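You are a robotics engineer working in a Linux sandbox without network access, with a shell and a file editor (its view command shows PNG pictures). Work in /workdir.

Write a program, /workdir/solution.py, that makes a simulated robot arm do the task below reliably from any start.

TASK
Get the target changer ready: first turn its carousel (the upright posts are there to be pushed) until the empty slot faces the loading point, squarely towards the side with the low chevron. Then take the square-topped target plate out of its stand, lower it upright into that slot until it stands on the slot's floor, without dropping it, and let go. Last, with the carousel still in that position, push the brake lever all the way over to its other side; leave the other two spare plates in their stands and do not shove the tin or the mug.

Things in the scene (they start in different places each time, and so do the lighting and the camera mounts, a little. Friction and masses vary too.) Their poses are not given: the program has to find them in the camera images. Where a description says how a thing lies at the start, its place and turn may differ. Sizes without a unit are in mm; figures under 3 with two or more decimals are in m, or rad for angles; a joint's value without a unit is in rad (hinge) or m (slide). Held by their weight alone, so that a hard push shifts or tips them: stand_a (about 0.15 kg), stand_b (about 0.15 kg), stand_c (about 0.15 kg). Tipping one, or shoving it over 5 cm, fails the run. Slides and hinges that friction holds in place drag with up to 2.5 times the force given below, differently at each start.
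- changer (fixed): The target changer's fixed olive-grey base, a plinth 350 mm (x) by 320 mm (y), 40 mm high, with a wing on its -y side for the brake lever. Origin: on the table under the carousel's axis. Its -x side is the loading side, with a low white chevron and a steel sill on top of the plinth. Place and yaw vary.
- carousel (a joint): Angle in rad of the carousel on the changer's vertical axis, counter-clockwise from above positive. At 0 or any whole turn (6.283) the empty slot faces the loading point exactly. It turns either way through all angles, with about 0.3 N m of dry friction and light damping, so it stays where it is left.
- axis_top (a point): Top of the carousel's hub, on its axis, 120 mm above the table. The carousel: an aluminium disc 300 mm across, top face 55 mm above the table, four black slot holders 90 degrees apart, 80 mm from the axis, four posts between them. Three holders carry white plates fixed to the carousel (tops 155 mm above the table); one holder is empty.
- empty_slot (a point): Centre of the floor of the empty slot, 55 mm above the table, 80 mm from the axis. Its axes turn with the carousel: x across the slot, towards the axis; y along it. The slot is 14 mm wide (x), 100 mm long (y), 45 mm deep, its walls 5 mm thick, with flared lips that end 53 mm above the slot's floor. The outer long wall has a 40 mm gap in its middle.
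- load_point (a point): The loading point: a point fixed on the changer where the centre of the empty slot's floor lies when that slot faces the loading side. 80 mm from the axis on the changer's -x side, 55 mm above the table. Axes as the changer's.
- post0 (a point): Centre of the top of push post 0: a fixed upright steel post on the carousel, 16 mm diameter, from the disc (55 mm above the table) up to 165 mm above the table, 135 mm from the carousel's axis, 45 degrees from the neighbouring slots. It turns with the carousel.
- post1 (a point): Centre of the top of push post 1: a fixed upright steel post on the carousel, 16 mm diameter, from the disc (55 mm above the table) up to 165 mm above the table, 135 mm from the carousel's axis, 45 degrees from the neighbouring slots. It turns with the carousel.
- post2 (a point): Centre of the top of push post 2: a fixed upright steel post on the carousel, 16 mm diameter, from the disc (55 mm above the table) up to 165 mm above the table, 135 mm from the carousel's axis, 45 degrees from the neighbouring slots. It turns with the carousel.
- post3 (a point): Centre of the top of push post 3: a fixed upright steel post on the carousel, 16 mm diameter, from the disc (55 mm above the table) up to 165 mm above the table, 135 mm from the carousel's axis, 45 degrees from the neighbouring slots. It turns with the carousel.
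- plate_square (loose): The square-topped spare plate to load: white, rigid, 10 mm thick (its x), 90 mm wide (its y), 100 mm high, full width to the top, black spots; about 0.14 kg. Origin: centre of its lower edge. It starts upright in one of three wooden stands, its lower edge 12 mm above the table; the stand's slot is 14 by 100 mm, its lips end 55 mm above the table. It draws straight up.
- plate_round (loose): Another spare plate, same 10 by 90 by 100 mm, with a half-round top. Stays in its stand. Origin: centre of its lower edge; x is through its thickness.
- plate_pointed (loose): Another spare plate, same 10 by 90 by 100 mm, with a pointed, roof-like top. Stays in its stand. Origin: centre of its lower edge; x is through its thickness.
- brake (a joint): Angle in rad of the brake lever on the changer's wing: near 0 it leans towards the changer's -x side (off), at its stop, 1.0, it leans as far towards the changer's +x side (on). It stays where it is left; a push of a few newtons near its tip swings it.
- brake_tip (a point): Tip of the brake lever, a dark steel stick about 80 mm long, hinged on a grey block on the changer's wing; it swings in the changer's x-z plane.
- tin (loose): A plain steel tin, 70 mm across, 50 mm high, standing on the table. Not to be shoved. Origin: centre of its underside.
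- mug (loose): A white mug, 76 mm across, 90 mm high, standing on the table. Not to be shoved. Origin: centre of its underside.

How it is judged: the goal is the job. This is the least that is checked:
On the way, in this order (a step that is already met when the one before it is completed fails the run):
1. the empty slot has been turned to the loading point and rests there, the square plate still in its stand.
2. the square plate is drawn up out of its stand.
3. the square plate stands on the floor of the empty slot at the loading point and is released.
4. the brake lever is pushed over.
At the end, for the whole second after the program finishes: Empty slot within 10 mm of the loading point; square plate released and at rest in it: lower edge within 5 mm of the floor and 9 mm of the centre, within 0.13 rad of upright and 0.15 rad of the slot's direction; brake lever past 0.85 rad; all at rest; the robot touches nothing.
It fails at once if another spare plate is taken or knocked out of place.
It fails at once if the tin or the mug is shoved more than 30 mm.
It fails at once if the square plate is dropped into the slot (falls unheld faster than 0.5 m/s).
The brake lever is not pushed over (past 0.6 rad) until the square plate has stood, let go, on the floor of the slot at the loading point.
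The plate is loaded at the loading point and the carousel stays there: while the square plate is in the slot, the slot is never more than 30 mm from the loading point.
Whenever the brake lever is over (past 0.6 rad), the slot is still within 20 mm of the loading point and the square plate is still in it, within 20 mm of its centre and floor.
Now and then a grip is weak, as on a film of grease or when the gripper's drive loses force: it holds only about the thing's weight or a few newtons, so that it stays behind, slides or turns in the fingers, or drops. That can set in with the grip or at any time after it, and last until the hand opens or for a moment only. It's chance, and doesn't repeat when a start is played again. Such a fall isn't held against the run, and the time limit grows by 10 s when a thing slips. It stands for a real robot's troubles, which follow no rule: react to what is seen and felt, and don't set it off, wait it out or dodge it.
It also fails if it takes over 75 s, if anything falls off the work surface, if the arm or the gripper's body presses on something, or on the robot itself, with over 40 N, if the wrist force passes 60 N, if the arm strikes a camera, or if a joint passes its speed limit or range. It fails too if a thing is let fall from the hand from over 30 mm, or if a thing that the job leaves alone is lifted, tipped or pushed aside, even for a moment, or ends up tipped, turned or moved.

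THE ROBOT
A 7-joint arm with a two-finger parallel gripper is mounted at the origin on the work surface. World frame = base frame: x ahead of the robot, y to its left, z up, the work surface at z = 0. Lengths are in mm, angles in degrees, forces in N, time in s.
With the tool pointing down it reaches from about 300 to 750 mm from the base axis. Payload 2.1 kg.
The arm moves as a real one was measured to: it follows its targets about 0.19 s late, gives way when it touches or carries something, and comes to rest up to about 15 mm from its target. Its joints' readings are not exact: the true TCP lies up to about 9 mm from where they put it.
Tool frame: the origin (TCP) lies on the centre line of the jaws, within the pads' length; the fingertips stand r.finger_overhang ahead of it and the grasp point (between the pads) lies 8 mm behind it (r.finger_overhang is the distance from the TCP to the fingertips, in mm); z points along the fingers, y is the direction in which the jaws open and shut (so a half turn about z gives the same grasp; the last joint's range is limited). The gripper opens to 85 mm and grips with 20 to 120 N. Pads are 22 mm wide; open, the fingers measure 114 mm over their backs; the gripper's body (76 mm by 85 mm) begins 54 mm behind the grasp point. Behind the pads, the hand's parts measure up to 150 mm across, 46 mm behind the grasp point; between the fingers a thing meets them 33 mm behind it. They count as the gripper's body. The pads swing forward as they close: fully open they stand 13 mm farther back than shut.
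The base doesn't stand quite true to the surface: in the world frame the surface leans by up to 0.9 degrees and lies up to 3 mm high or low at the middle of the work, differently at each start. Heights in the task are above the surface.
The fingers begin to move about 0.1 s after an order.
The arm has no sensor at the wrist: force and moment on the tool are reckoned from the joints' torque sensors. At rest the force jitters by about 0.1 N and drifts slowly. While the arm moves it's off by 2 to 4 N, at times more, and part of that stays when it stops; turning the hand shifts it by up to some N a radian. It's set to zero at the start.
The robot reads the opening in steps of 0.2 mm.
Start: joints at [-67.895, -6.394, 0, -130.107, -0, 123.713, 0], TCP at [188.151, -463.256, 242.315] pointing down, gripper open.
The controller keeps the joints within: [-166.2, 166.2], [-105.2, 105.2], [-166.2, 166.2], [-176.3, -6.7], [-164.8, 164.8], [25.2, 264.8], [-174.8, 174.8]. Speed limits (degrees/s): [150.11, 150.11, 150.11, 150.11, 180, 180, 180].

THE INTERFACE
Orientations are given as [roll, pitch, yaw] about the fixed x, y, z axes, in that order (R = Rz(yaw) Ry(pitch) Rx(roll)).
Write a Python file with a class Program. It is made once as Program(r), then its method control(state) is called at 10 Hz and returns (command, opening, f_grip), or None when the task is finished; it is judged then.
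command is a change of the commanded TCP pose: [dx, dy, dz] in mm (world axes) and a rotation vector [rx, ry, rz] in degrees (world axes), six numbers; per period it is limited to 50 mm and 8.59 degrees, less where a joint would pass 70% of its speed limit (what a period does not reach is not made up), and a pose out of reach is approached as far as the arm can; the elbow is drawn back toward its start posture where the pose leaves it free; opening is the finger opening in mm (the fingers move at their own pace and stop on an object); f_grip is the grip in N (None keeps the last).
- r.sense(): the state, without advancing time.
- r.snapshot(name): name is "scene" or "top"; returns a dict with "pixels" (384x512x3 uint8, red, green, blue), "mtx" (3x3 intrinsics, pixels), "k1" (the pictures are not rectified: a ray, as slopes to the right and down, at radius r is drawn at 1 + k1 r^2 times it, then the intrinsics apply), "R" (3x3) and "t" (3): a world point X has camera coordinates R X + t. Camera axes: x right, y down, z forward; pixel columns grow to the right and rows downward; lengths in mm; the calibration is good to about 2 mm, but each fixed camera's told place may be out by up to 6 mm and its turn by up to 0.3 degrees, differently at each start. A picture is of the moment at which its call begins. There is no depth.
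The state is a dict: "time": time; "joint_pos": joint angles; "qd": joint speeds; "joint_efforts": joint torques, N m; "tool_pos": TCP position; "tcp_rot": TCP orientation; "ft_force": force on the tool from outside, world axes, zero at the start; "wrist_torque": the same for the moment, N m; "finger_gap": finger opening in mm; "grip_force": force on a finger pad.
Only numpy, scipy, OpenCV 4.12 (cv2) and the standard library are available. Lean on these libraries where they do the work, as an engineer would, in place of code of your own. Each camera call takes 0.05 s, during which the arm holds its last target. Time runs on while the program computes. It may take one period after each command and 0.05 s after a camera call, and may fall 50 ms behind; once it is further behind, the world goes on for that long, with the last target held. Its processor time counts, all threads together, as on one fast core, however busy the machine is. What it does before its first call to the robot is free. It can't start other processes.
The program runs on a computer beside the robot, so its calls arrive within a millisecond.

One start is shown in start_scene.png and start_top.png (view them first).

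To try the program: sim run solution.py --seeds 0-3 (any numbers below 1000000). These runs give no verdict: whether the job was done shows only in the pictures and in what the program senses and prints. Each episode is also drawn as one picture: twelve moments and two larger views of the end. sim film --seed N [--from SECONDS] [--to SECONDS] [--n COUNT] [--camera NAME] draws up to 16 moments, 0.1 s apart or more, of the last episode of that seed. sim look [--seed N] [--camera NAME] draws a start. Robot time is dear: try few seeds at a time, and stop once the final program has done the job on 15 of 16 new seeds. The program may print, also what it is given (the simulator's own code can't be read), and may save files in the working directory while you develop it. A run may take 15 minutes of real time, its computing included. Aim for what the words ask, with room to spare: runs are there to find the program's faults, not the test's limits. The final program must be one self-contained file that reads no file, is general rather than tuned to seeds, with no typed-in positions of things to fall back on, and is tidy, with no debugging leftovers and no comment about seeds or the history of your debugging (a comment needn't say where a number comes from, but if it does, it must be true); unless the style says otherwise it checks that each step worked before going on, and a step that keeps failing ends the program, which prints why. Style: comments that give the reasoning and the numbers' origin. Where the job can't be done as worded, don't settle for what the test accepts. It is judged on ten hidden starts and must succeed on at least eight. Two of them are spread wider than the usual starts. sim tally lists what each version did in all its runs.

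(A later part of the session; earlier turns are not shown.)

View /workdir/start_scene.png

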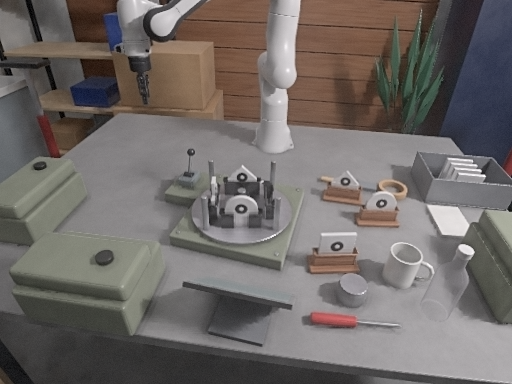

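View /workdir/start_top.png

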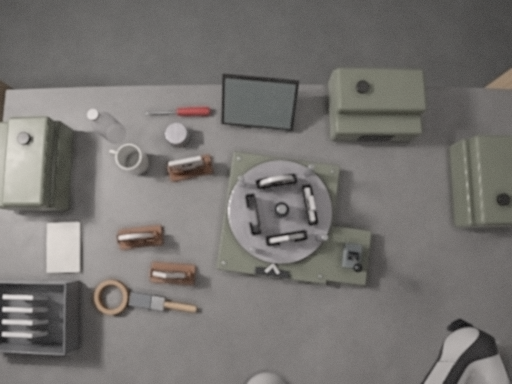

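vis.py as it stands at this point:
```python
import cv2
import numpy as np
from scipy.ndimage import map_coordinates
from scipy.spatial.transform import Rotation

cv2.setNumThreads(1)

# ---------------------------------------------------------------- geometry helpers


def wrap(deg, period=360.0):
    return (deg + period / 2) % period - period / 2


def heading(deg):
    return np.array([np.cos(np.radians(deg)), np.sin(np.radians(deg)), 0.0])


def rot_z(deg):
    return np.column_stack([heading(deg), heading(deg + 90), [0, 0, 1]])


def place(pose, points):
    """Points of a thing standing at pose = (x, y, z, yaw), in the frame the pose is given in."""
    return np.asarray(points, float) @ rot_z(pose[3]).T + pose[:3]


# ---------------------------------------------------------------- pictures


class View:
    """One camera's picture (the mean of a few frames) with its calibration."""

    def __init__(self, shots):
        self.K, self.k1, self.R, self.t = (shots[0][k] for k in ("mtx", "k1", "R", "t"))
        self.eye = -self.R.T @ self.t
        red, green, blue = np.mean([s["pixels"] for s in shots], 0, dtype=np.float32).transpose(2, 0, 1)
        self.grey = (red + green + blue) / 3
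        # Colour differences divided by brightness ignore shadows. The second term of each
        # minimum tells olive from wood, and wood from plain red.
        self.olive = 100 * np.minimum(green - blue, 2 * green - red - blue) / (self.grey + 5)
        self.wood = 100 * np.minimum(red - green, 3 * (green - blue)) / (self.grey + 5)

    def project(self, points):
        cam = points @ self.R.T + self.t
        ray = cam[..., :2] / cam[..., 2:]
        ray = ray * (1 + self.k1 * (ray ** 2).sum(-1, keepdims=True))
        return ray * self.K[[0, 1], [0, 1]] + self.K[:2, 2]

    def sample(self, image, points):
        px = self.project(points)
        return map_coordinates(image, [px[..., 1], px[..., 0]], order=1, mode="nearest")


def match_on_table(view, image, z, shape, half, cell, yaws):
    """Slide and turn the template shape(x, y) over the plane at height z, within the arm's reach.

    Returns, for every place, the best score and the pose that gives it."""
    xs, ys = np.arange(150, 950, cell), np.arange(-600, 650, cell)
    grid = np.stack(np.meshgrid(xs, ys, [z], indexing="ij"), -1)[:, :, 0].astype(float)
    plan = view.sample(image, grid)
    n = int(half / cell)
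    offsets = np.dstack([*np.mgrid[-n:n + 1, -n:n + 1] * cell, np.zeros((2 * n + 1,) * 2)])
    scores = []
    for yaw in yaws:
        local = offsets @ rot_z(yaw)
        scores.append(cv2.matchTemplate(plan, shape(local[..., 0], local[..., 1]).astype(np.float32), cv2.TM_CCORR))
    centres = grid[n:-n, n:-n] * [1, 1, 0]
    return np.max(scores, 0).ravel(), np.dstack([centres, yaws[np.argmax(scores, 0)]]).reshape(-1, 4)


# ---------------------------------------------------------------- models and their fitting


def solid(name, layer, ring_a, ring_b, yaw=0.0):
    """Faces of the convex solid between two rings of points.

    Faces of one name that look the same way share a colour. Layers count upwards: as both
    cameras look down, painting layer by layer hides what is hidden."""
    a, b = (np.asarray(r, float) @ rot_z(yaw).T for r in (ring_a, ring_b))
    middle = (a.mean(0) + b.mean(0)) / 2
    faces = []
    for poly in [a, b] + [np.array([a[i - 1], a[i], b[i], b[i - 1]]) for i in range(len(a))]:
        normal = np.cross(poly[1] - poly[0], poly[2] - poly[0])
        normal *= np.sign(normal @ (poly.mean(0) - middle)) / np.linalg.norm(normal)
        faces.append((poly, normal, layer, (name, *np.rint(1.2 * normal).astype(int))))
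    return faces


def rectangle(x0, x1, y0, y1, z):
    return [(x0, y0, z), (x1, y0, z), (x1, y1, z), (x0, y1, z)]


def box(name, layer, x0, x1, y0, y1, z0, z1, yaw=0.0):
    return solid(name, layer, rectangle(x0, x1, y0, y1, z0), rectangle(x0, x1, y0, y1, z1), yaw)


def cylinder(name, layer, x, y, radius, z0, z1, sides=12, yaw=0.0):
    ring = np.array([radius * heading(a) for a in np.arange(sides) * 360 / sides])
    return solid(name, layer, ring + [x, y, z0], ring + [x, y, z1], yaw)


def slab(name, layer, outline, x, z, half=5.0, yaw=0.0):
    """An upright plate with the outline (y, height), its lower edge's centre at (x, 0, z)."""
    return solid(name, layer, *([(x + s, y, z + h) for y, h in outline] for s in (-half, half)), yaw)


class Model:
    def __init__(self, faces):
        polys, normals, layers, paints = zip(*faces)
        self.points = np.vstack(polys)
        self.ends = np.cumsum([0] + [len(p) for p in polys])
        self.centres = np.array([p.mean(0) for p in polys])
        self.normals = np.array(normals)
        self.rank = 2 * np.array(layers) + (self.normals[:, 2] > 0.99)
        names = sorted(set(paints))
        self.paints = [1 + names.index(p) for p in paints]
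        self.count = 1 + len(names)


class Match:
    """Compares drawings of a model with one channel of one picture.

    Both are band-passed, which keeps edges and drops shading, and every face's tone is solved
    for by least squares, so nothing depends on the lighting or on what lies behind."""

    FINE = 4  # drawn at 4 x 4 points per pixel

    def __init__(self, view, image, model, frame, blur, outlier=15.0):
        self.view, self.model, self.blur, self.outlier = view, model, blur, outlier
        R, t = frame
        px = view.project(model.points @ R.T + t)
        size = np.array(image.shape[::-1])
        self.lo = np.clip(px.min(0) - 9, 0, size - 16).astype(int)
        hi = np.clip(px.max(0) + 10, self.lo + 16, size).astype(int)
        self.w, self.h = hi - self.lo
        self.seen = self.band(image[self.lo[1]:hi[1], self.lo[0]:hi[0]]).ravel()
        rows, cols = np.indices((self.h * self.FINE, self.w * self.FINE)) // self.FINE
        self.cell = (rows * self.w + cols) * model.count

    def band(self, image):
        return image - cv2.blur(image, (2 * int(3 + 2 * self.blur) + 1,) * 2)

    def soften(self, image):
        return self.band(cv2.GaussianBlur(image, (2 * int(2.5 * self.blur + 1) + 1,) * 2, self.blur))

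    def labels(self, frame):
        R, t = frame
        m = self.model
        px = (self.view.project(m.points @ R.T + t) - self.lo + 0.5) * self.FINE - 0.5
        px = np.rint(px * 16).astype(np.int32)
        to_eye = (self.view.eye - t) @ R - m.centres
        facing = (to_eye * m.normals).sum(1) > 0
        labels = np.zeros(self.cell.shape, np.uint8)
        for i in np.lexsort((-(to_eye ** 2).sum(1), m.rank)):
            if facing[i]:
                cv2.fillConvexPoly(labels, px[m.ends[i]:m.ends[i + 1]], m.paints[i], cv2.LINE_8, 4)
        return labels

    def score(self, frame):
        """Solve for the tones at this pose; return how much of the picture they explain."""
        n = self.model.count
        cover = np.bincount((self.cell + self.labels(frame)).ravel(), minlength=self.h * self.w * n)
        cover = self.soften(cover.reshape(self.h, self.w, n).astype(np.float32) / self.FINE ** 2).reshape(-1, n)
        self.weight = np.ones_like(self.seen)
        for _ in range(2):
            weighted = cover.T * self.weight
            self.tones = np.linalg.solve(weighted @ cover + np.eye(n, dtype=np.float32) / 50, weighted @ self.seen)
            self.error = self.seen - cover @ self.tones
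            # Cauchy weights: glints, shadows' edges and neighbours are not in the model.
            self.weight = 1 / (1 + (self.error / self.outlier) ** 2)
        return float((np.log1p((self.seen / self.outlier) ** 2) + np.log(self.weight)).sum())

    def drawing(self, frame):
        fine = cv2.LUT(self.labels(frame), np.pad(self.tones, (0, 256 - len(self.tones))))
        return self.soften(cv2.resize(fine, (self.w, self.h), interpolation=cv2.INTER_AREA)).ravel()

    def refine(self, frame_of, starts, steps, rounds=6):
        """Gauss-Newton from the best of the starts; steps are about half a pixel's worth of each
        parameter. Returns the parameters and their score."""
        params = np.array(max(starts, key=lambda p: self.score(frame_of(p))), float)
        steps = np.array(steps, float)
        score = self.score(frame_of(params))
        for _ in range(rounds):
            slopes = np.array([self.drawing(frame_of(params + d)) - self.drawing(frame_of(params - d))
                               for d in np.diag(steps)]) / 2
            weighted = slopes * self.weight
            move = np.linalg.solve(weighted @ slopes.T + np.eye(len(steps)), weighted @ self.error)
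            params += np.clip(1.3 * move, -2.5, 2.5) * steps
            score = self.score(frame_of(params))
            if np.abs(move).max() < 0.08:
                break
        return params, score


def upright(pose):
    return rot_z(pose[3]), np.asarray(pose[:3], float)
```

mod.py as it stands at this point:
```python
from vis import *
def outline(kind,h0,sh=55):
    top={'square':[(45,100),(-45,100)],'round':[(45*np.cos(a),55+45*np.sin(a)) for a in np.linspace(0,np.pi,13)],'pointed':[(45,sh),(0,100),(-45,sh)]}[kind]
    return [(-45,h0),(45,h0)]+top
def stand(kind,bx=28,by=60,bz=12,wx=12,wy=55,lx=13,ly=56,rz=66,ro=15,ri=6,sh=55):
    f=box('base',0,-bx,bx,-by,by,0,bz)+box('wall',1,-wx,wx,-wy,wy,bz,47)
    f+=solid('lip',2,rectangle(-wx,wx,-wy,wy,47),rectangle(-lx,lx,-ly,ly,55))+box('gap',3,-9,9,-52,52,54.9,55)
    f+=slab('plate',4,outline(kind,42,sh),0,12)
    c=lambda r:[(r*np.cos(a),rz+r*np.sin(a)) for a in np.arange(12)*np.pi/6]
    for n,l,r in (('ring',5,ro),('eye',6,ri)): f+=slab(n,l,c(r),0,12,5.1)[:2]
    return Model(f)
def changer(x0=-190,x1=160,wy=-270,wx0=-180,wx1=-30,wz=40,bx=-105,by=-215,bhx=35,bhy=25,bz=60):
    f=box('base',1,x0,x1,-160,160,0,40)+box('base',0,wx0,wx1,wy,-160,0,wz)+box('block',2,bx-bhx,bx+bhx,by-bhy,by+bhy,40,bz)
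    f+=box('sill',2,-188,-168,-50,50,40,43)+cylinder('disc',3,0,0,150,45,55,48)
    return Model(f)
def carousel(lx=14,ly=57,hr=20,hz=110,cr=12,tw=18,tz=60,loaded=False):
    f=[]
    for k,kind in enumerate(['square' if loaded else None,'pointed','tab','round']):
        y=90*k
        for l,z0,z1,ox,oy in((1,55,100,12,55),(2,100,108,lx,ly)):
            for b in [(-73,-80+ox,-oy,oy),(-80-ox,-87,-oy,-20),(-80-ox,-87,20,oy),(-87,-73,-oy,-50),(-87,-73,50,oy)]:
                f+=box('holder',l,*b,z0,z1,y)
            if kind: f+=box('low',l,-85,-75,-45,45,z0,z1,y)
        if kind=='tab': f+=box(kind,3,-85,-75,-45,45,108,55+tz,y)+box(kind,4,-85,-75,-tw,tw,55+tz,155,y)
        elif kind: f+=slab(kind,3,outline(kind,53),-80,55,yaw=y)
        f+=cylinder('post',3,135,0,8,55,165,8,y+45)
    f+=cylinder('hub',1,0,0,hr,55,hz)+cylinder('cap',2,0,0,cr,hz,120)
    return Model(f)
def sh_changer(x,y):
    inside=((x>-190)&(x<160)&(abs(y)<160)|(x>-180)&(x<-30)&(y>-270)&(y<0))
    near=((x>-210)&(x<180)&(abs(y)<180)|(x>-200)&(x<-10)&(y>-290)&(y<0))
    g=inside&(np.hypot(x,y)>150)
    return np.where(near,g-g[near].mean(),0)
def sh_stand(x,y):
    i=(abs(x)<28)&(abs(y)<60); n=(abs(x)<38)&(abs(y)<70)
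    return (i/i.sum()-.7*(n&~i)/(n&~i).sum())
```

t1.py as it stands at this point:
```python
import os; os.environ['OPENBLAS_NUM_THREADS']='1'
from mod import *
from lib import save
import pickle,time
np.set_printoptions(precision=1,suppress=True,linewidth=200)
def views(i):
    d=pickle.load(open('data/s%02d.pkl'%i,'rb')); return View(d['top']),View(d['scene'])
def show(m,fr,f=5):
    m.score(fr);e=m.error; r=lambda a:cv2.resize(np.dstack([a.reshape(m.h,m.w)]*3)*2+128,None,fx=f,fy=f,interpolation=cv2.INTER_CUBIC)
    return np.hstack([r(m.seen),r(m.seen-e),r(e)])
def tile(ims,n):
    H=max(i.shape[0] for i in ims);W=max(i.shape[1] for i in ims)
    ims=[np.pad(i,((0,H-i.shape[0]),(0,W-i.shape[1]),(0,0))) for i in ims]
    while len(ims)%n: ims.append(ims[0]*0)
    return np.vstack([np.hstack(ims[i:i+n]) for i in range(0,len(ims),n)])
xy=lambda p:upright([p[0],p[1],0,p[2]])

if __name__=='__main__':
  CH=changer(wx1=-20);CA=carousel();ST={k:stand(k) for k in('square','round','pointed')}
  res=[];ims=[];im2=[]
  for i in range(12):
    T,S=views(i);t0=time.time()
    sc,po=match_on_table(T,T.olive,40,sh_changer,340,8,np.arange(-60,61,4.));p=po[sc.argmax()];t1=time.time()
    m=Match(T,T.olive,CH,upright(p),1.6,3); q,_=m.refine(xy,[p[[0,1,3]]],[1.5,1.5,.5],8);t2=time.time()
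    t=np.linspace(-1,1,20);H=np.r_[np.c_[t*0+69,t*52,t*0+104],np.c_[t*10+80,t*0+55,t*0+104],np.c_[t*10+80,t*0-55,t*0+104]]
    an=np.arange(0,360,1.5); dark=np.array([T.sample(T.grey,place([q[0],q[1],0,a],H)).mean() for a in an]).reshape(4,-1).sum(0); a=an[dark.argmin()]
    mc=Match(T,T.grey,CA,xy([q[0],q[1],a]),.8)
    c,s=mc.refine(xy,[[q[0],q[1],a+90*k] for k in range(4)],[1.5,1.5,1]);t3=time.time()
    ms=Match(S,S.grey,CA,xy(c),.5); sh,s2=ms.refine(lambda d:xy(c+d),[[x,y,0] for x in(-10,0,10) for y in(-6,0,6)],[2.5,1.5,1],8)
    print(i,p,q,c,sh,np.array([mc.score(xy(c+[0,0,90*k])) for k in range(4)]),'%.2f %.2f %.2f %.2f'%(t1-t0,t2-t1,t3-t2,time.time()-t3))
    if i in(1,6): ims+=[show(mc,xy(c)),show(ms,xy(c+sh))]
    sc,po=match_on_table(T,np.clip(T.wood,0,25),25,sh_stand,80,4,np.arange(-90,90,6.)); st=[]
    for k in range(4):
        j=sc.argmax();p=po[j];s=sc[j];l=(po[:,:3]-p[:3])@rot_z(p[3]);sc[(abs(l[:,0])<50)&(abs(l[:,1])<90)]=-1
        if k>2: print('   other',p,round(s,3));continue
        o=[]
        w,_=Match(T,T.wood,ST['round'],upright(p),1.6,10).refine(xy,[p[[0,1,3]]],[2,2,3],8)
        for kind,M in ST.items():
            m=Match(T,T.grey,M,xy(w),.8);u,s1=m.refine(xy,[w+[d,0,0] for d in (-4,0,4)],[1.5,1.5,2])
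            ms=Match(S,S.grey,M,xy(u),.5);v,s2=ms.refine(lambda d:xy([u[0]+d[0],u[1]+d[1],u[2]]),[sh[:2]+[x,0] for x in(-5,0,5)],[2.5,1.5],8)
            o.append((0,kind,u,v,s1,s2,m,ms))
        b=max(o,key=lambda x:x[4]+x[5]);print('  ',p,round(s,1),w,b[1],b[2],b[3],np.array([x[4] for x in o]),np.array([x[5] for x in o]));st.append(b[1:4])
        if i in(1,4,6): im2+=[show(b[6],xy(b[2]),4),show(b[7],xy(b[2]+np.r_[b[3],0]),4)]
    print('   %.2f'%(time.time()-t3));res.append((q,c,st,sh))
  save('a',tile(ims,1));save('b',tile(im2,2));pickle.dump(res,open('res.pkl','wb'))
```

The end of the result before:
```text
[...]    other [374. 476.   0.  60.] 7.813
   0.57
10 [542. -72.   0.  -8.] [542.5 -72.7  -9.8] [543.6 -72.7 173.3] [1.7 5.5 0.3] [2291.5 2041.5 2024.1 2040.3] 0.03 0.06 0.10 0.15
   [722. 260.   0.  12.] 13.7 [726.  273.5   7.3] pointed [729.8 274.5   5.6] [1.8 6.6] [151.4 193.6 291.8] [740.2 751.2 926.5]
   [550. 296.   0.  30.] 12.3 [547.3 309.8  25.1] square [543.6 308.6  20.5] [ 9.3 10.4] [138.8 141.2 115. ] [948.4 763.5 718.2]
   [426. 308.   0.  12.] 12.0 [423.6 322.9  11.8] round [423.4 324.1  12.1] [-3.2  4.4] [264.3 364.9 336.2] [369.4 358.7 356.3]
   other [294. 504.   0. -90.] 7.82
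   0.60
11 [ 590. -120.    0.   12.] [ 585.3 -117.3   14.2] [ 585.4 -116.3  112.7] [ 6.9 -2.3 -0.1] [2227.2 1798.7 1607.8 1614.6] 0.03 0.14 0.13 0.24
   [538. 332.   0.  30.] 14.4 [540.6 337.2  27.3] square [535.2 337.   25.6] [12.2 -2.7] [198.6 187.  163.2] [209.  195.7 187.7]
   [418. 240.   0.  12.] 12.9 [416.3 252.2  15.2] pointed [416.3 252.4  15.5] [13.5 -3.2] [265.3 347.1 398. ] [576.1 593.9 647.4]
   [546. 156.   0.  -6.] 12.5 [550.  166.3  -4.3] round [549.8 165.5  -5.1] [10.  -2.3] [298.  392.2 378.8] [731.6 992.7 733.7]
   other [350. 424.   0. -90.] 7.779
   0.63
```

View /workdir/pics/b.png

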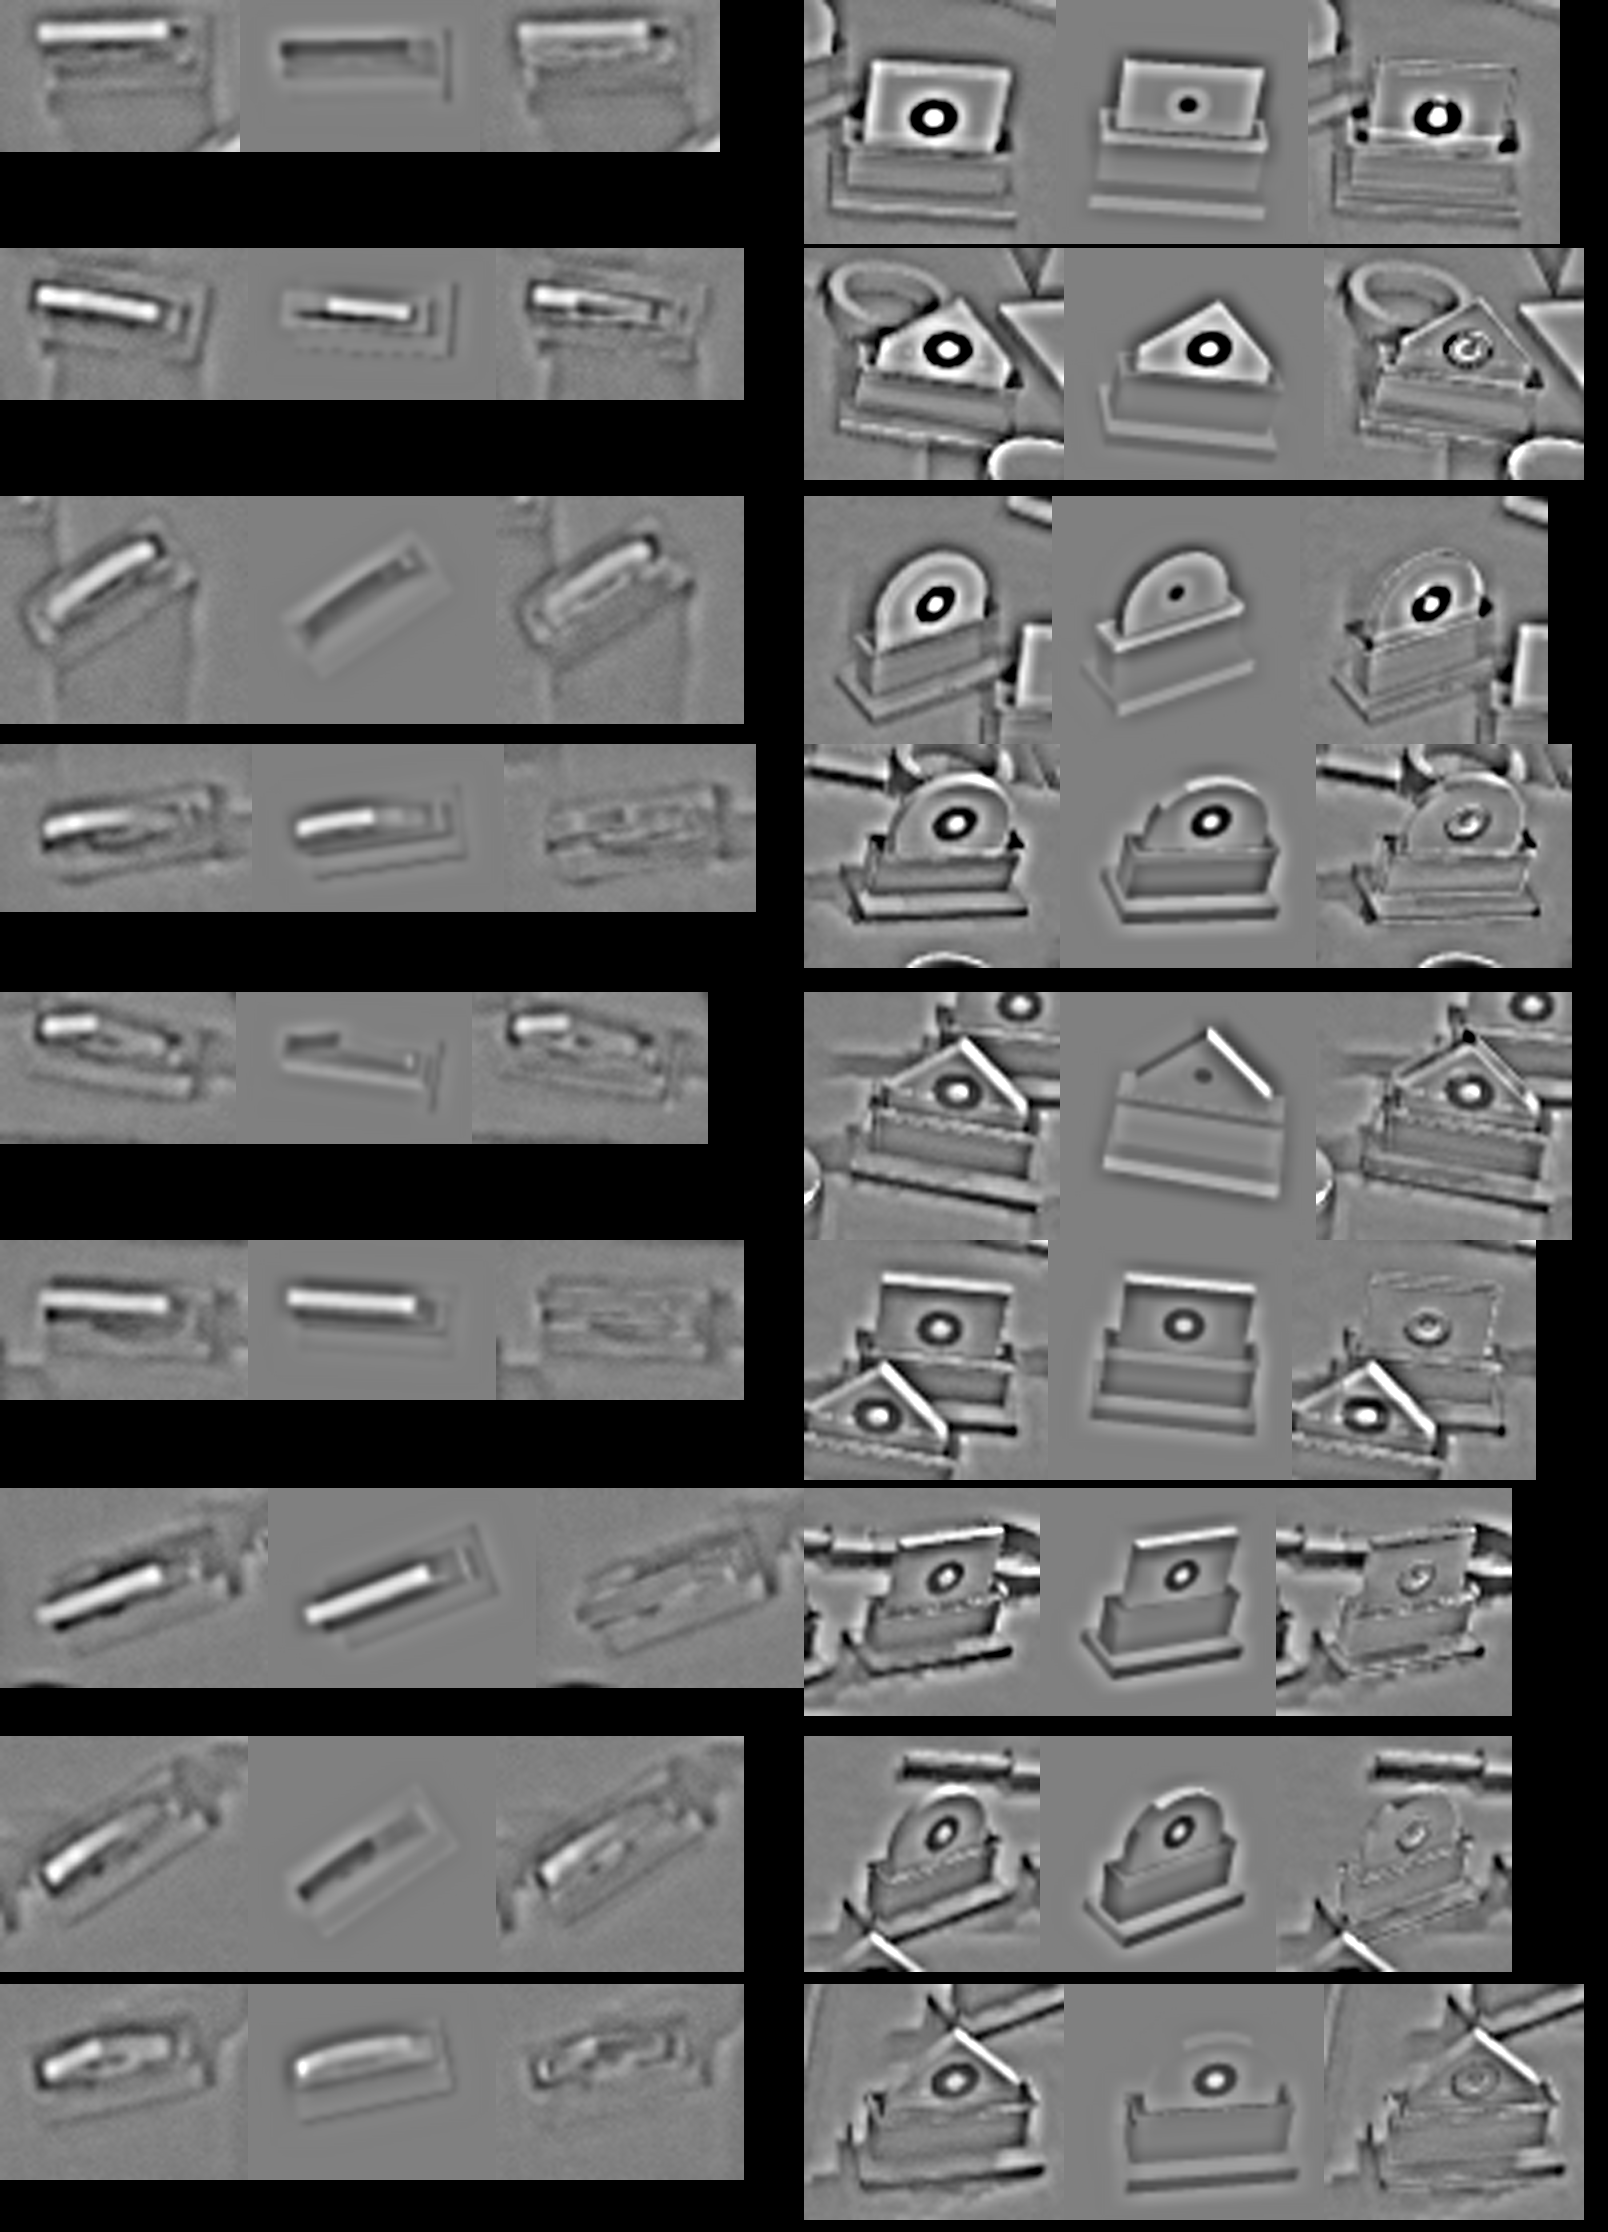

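```bash
cd /workdir; python3 - <<'E'
s=open('vis.py').read()
s=s.replace('''        self.count = 1 + len(names)
''','''        self.count = 1 + len(names)
        self.usual_tones = np.float32([0] + [TONES.get(name, 0) + (name == "plate" and up > 0) for name, _, _, up in names])
''')
s=s.replace("class Model:",'''# Rough tones against the table, for a first search; a plate's upper edges are brighter by 1 more.
TONES = {"plate": 0.6, "eye": 0.6, "ring": -1.0, "holder": -1.0, "finger": -1.0, "hub": -0.7, "wall": -0.2, "lip": -0.2}


class Model:''')
s=s.replace('''    def refine(self''','''    def search(self, frame, axes, reach=5):
        """Slide a drawing in the usual tones up to reach pixels over the picture.

        Returns the best correlation and the shift along the two given axes that it stands for."""
        self.tones = self.model.usual_tones
        template = self.drawing(frame).reshape(self.h, self.w)[reach:-reach, reach:-reach]
        fit = cv2.matchTemplate(self.seen.reshape(self.h, self.w), template, cv2.TM_CCORR) / np.linalg.norm(template)
        _, best, _, at = cv2.minMaxLoc(fit)
        middle = frame[0] @ self.model.centres.mean(0) + frame[1]
        per_mm = (self.view.project(middle + np.asarray(axes)) - self.view.project(middle)).T
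        return best, np.linalg.solve(per_mm, np.array(at) - reach)

    def refine(self''')
open('vis.py','w').write(s)
s=open('mod.py').read()
s=s.replace("rz=66","rz=62").replace("slab(kind,3,outline(kind,53),-80,55,yaw=y)","slab('plate',3,outline(kind,53),-80,55,yaw=y)").replace("box(kind,","box('plate',")
open('mod.py','w').write(s)
s=open('t1.py').read()
s=s.replace("sh,s2=ms.refine(lambda d:xy(c+d),[[x,y,0] for x in(-10,0,10) for y in(-6,0,6)],[2.5,1.5,1],8)","sh,s2=ms.refine(lambda d:xy(c+d),[np.r_[ms.search(xy(c),XY,7)[1],0]],[2.5,1.5,1],8)")
s=s.replace("xy=lambda","XY=np.eye(3)[:2]\nxy=lambda")
s=s.replace("        w,_=Match(T,T.wood,ST['round'],upright(p),1.6,10).refine(xy,[p[[0,1,3]]],[2,2,3],8)\n","        w=p[[0,1,3]]\n")
s=s.replace("m=Match(T,T.grey,M,xy(w),.8);u,s1=m.refine(xy,[w+[d,0,0] for d in (-4,0,4)],[1.5,1.5,2])","m=Match(T,T.grey,M,xy(w),.8);u=max([(*m.search(xy(w+[0,0,a]),XY,7),a) for a in range(-16,17,4)],key=lambda x:x[0]);u,s1=m.refine(xy,[w+np.r_[u[1],u[2]]],[1.5,1.5,2])")
s=s.replace("[sh[:2]+[x,0] for x in(-5,0,5)]","[sh[:2]+ms.search(xy(u+np.r_[sh[:2],0]),XY,4)[1]]")
open('t1.py','w').write(s)
E
python3 t1.py
cat > t2.py <<'E'
from t1 import *
import inspect
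res=pickle.load(open('res.pkl','rb'));V=[views(i) for i in range(12)]
def tune(fn,ev,names):
    P={k:v.default for k,v in inspect.signature(fn).parameters.items() if k in names}
    best=ev(P)
    for st in (2,1,1,.5):
        for k in P:
            for sg in (1,-1):
                while True:
                    Q=dict(P);Q[k]+=sg*st;e=ev(Q)
                    if e>best: best,P=e,Q
                    else: break
    print(P,best)
def evs(P):
    M={k:stand(k,**P) for k in('square','round','pointed')};t=0
    for (T,S),r in zip(V[:8],res):
        for k,u,v in r[2]:
            t+=Match(T,T.grey,M[k],xy(u),.8).score(xy(u));f=xy(u+np.r_[v,0]);t+=Match(S,S.grey,M[k],f,.5).score(f)
    return t
def evc(P):
    M=carousel(**P);t=0
    for (T,S),r in zip(V[:6],res):
        t+=Match(T,T.grey,M,xy(r[1]),.8).score(xy(r[1]));f=xy(r[1]+r[3]);t+=Match(S,S.grey,M,f,.5).score(f)
    return t
def evh(P):
    M=changer(**P);t=0
    for (T,S),r in zip(V[:6],res):
        q=np.r_[r[1][:2],r[0][2]];t+=Match(T,T.olive,M,xy(q),1.6,3).score(xy(q));f=xy(q+r[3]*[1,1,0]);t+=Match(S,S.olive,M,f,1.3,3).score(f)
    return t
tune(stand,evs,'bx by bz wx wy lx ly rz ro ri sh'.split());tune(carousel,evc,'lx ly hr hz cr tw tz'.split());tune(changer,evh,'x0 x1 wy wx0 wx1 wz bx by bhx bhy bz'.split())
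for b in (.3,.4,.5,.6,.7,.8,1): print(b,[sum(Match(V[i][j],V[i][j].grey,carousel(),xy(res[i][1]+j*res[i][3]),b).score(xy(res[i][1]+j*res[i][3])) for i in range(4)) for j in (0,1)])
for b in (1,1.3,1.6,2): print(b,sum(Match(V[i][0],V[i][0].olive,changer(),xy(res[i][0]),b,3).score(xy(res[i][0])) for i in range(4)))
E
python3 t2.py
```

```text
0 [ 550. -152.    0.   -8.] [ 552.1 -152.7   -7.5] [ 552.1 -152.9  258.2] [-16.9  -3.6  -0.1] [2292.7 1742.6 1805.6 1909.3] 0.03 0.09 0.09 0.11
   [630. 168.   0.  24.] 14.2 [630. 168.  24.] square [639.6 176.3  23.4] [-20.9  -0.7] [448.1 325.  197.6] [837.3 587.5 585.1]
   [458. 192.   0. -30.] 13.3 [458. 192. -30.] round [463.6 203.8 -29.2] [-25.   -0.2] [378.2 449.5 415.9] [299.2 533.4 129.6]
   [542. 316.   0.  -6.] 13.1 [542. 316.  -6.] pointed [544.7 329.   -7.1] [-24.2   2.2] [284.9 329.3 397. ] [194.8 325.9 513.2]
   other [406. 472.   0. -90.] 8.627
   0.50
1 [ 542. -168.    0.   -4.] [ 543.3 -167.8   -2.8] [ 545.2 -166.3  260. ] [14.4 -5.5  0.1] [2088.6 1231.7 1405.8 1509.9] 0.03 0.07 0.09 0.09
   [570. 228.   0.   0.] 13.2 [570. 228.   0.] square [587.6 236.7   0.4] [11.7 -8.7] [448.  374.  338.2] [971.3 631.8 501.1]
   [502. 416.   0.  12.] 11.5 [502. 416.  12.] pointed [517.3 434.7  -9.4] [ 11.7 -11.8] [401.8 430.9 443.5] [552.3 669.3 881.3]
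   [502. 112.   0.  48.] 11.1 [502. 112.  48.] round [510.1 132.3  32.2] [10.5 -9. ] [311.  356.7 332.1] [576.5 812.9 516.3]
   other [406. 432.   0.   0.] 8.732
   0.45
2 [ 542. -224.    0.  -12.] [ 539.4 -223.1  -11.6] [ 539.4 -222.8  196.8] [ 4.5  7.9 -0. ] [1977.3 1275.1 1199.3 1411.3] 0.03 0.09 0.10 0.07
   [502. 376.   0.  12.] 12.7 [502. 376.  12.] pointed [503.1 393.3   8.5] [-8.9  0.4] [204.2 256.7 323. ] [520.2 516.2 583.3]
   [534. 220.   0.   0.] 12.1 [534. 220.   0.] square [553.8 231.7  -6. ] [-6.6  2.1] [525.8 445.7 393. ] [1197.  1000.   871.1]
   [454. 164.   0.  -6.] 11.8 [454. 164.  -6.] round [455.9 177.9  -3.4] [-5.2  0.7] [442.3 509.2 497.5] [378.2 574.3 397.7]
   other [386. 452.   0. -90.] 7.773
   0.38
3 [ 526. -192.    0.    0.] [ 523.9 -193.     1.3] [ 523.2 -192.2  283. ] [ 6.6  6.3 -0. ] [2312.3 1674.6 1790.8 1786.8] 0.03 0.07 0.08 0.10
   [622. 180.   0.  12.] 12.1 [622. 180.  12.] pointed [631.7 192.1  -3. ] [3.3 3.9] [165.3 251.8 366.3] [ 765.   816.  1025.1]
   [486. 344.   0.  36.] 11.9 [486. 344.  36.] square [488.4 362.6  23.4] [7.  2.1] [430.9 351.3 271.2] [888.9 679.5 640.9]
   [502. 204.   0.  48.] 11.8 [502. 204.  48.] round [504.7 223.3  35.1] [ 8.2 -0.8] [267.  352.8 316.5] [481.  620.6 486.5]
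   other [354. 492.   0. -90.] 7.5
   0.43
4 [ 518. -176.    0.    4.] [ 518.2 -176.8    5.9] [ 519.4 -175.4  134.5] [-7.8 -3.2  0.1] [2291.4 1795.8 1753.9 1740.3] 0.03 0.11 0.15 0.14
   [494. 416.   0.  12.] 13.1 [494. 416.  12.] round [495.6 429.1   9.3] [-10.6   3.6] [207.3 293.4 246.8] [648.6 740.6 595.5]
   [630. 196.   0.   0.] 13.1 [630. 196.   0.] pointed [646.  208.7 -10.1] [-4.5  3.6] [162.9 211.3 281. ] [555.8 571.2 796.3]
   [538. 244.   0.  12.] 12.8 [538. 244.  12.] square [549.2 256.6  -3. ] [-9.6  1.8] [426.8 377.3 372.9] [676.3 490.6 310.8]
   other [334. 500.   0. -90.] 7.299
   0.46
5 [ 534. -232.    0.    4.] [ 531.4 -235.3    5.6] [ 531.5 -235.6  116.8] [ 8.5 -2.6  0.4] [2182.4 1559.5 1522.  1537.5] 0.03 0.09 0.08 0.12
   [650. 272.   0.  12.] 13.3 [650. 272.  12.] square [660.3 282.5   6. ] [-3.1 -0.5] [449.1 327.9 208. ] [849.  538.4 456.5]
   [502. 380.   0.  18.] 11.3 [502. 380.  18.] pointed [512.  397.3  -0.2] [-5.8 -1.8] [330.2 367.4 437.1] [509.5 512.4 577.6]
   [446. 252.   0.  30.] 11.2 [446. 252.  30.] round [457.1 266.7  14. ] [-5.9 -2.4] [342.5 411.8 379.7] [461.9 621.4 469.4]
   other [466. 324.   0. -60.] 8.831
   0.44
6 [ 590. -104.    0.   -4.] [ 589.  -102.1   -2.1] [ 590.1 -101.3   87.6] [ 1.5  1.5 -0.1] [2123.4 1630.8 1640.2 1545.1] 0.03 0.06 0.07 0.08
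   [378. 364.   0.  18.] 12.5 [378. 364.  18.] square [377.7 373.2  21.5] [-3.3  2.6] [469.7 435.6 424.5] [514.1 398.2 353.1]
   [438. 204.   0.  48.] 11.1 [438. 204.  48.] round [439.5 224.2  35.1] [ 1.5 -1.1] [229.7 306.7 289.5] [488.  614.9 467.8]
   [614. 152.   0.  30.] 10.6 [614. 152.  30.] pointed [624.4 166.4  13.5] [2.1 2.8] [189.  253.4 292.7] [331.6 320.1 470.4]
   other [242. 496.   0. -90.] 7.117
   0.44
7 [ 558. -192.    0.   -8.] [ 553.1 -189.3   -7.4] [ 552.5 -189.9  115.1] [-1.9  4.3 -0.2] [2149.2 1555.1 1544.8 1463.2] 0.03 0.08 0.09 0.09
   [530. 344.   0.  30.] 13.5 [530. 344.  30.] pointed [530.6 357.3  24.8] [-6.5  5.6] [ 33.4 220.5 319.4] [ 46.1 537.  585.4]
   [462. 240.   0.  -6.] 13.3 [462. 240.  -6.] round [464.4 253.7  -0.2] [-7.9  4.2] [380.8 520.5 461. ] [693.9 877.3 673.6]
   [554. 116.   0.  18.] 12.9 [554. 116.  18.] square [565.7 124.8   6.7] [-5.8  4.4] [525.3 419.8 349.9] [964.6 742.4 650.3]
   other [310. 476.   0. -90.] 7.476
   0.40
8 [ 558. -168.    0.    0.] [ 560.7 -172.5   -0.6] [ 561.  -171.   300.7] [ 9.   4.4 -0.1] [2313.8 1814.5 1905.2 1972.6] 0.03 0.08 0.11 0.10
   [502. 460.   0.  30.] 13.8 [502. 460.  30.] square [505.4 476.3  26.1] [13.7 -3.2] [414.6 322.1 166.5] [873.1 647.9 516. ]
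   [630. 220.   0.   0.] 11.9 [630. 220.   0.] round [649.2 236.1 -17.7] [ 8.9 -1.7] [236.8 322.4 270.9] [406.4 782.8 168.5]
   [466. 216.   0.  24.] 11.8 [466. 216.  24.] pointed [465.4 224.4  22. ] [11.9  0.8] [189.3 273.3 339.9] [620.  647.1 668.4]
   other [378. 484.   0. -90.] 7.737
   0.42
9 [ 566. -144.    0.    4.] [ 562.7 -145.6    5.4] [ 564.  -143.4  270.4] [-6.5  1.3  0.2] [1992.6 1384.2 1431.9 1517.5] 0.03 0.11 0.09 0.07
   [490. 384.   0.  -6.] 12.3 [490. 384.  -6.] round [494.2 402.1  -6. ] [-6.9 -1.3] [293.3 391.1 350.1] [586.4 680.2 562.5]
   [466. 208.   0. -18.] 12.3 [466. 208. -18.] pointed [468.7 219.6 -17. ] [-8.1  0.1] [286.2 342.3 404. ] [393.9 390.2 537.1]
   [562. 228.   0.   0.] 11.8 [562. 228.   0.] square [575.1 244.2  -8.2] [-7.1 -0.6] [459.2 415.6 386.3] [1037.7  875.6  773.9]
   other [374. 476.   0.  60.] 7.813
   0.37
10 [542. -72.   0.  -8.] [542.5 -72.7  -9.8] [543.7 -72.7 173.3] [1.3 5.5 0.3] [2286.3 1819.1 1831.9 1899.9] 0.03 0.07 0.09 0.08
   [722. 260.   0.  12.] 13.7 [722. 260.  12.] pointed [730.1 274.6   5.7] [0.8 6.3] [ 37.9 182.4 288.8] [102.7 767.3 963.2]
   [550. 296.   0.  30.] 12.3 [550. 296.  30.] square [554.6 313.9  21. ] [-2.8  5.7] [366.1 292.8 241.3] [1002.   769.2  729.6]
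   [426. 308.   0.  12.] 12.0 [426. 308.  12.] round [422.9 325.6  12. ] [-5.7  3.5] [273.  368.  336.2] [345.7 438.1 341.9]
   other [294. 504.   0. -90.] 7.82
   0.41
11 [ 590. -120.    0.   12.] [ 585.3 -117.3   14.2] [ 585.4 -116.3  112.7] [ 7.  -2.2 -0.2] [2203.5 1433.7 1435.7 1353.3] 0.03 0.13 0.09 0.10
   [538. 332.   0.  30.] 14.4 [538. 332.  30.] square [544.7 344.7  25.8] [11.7 -3.6] [387.2 295.6 178.8] [881.5 718.5 602.2]
   [418. 240.   0.  12.] 12.9 [418. 240.  12.] pointed [416.4 252.5  15.6] [11.5 -3.4] [284.5 351.4 397.5] [580.4 599.2 643.2]
   [546. 156.   0.  -6.] 12.5 [546. 156.  -6.] round [549.8 166.   -4.9] [ 9.2 -2.8] [299.2 391.9 380.3] [ 811.2 1068.5  806.5]
   other [350. 424.   0. -90.] 7.779
   0.43
{'bx': 30, 'by': 64, 'bz': 11.0, 'wx': 11, 'wy': 55.5, 'lx': 12.5, 'ly': 52, 'rz': 63, 'ro': 16, 'ri': 7, 'sh': 55.5} 30364.846557617188
{'lx': 13.5, 'ly': 56.5, 'hr': 21.5, 'hz': 107.5, 'cr': 12, 'tw': 18, 'tz': 60} 21633.198486328125
{'x0': -191.5, 'x1': 158.5, 'wy': -274, 'wx0': -183.5, 'wx1': -21.5, 'wz': 35.5, 'bx': -102, 'by': -221, 'bhx': 35, 'bhy': 24, 'bz': 64} 19536.820678710938
0.3 [5256.1646728515625, 3813.5078735351562]
0.4 [5474.4571533203125, 3900.839599609375]
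0.5 [8008.420166015625, 5441.00341796875]
0.6 [8344.6728515625, 5469.376708984375]
0.7 [8552.034423828125, 5437.8587646484375]
0.8 [8670.970458984375, 5373.9141845703125]
1 [10333.260009765625, 6318.8414306640625]
1 5335.5390625
1.3 5730.7054443359375
1.6 8705.730224609375
2 11752.050048828125
```

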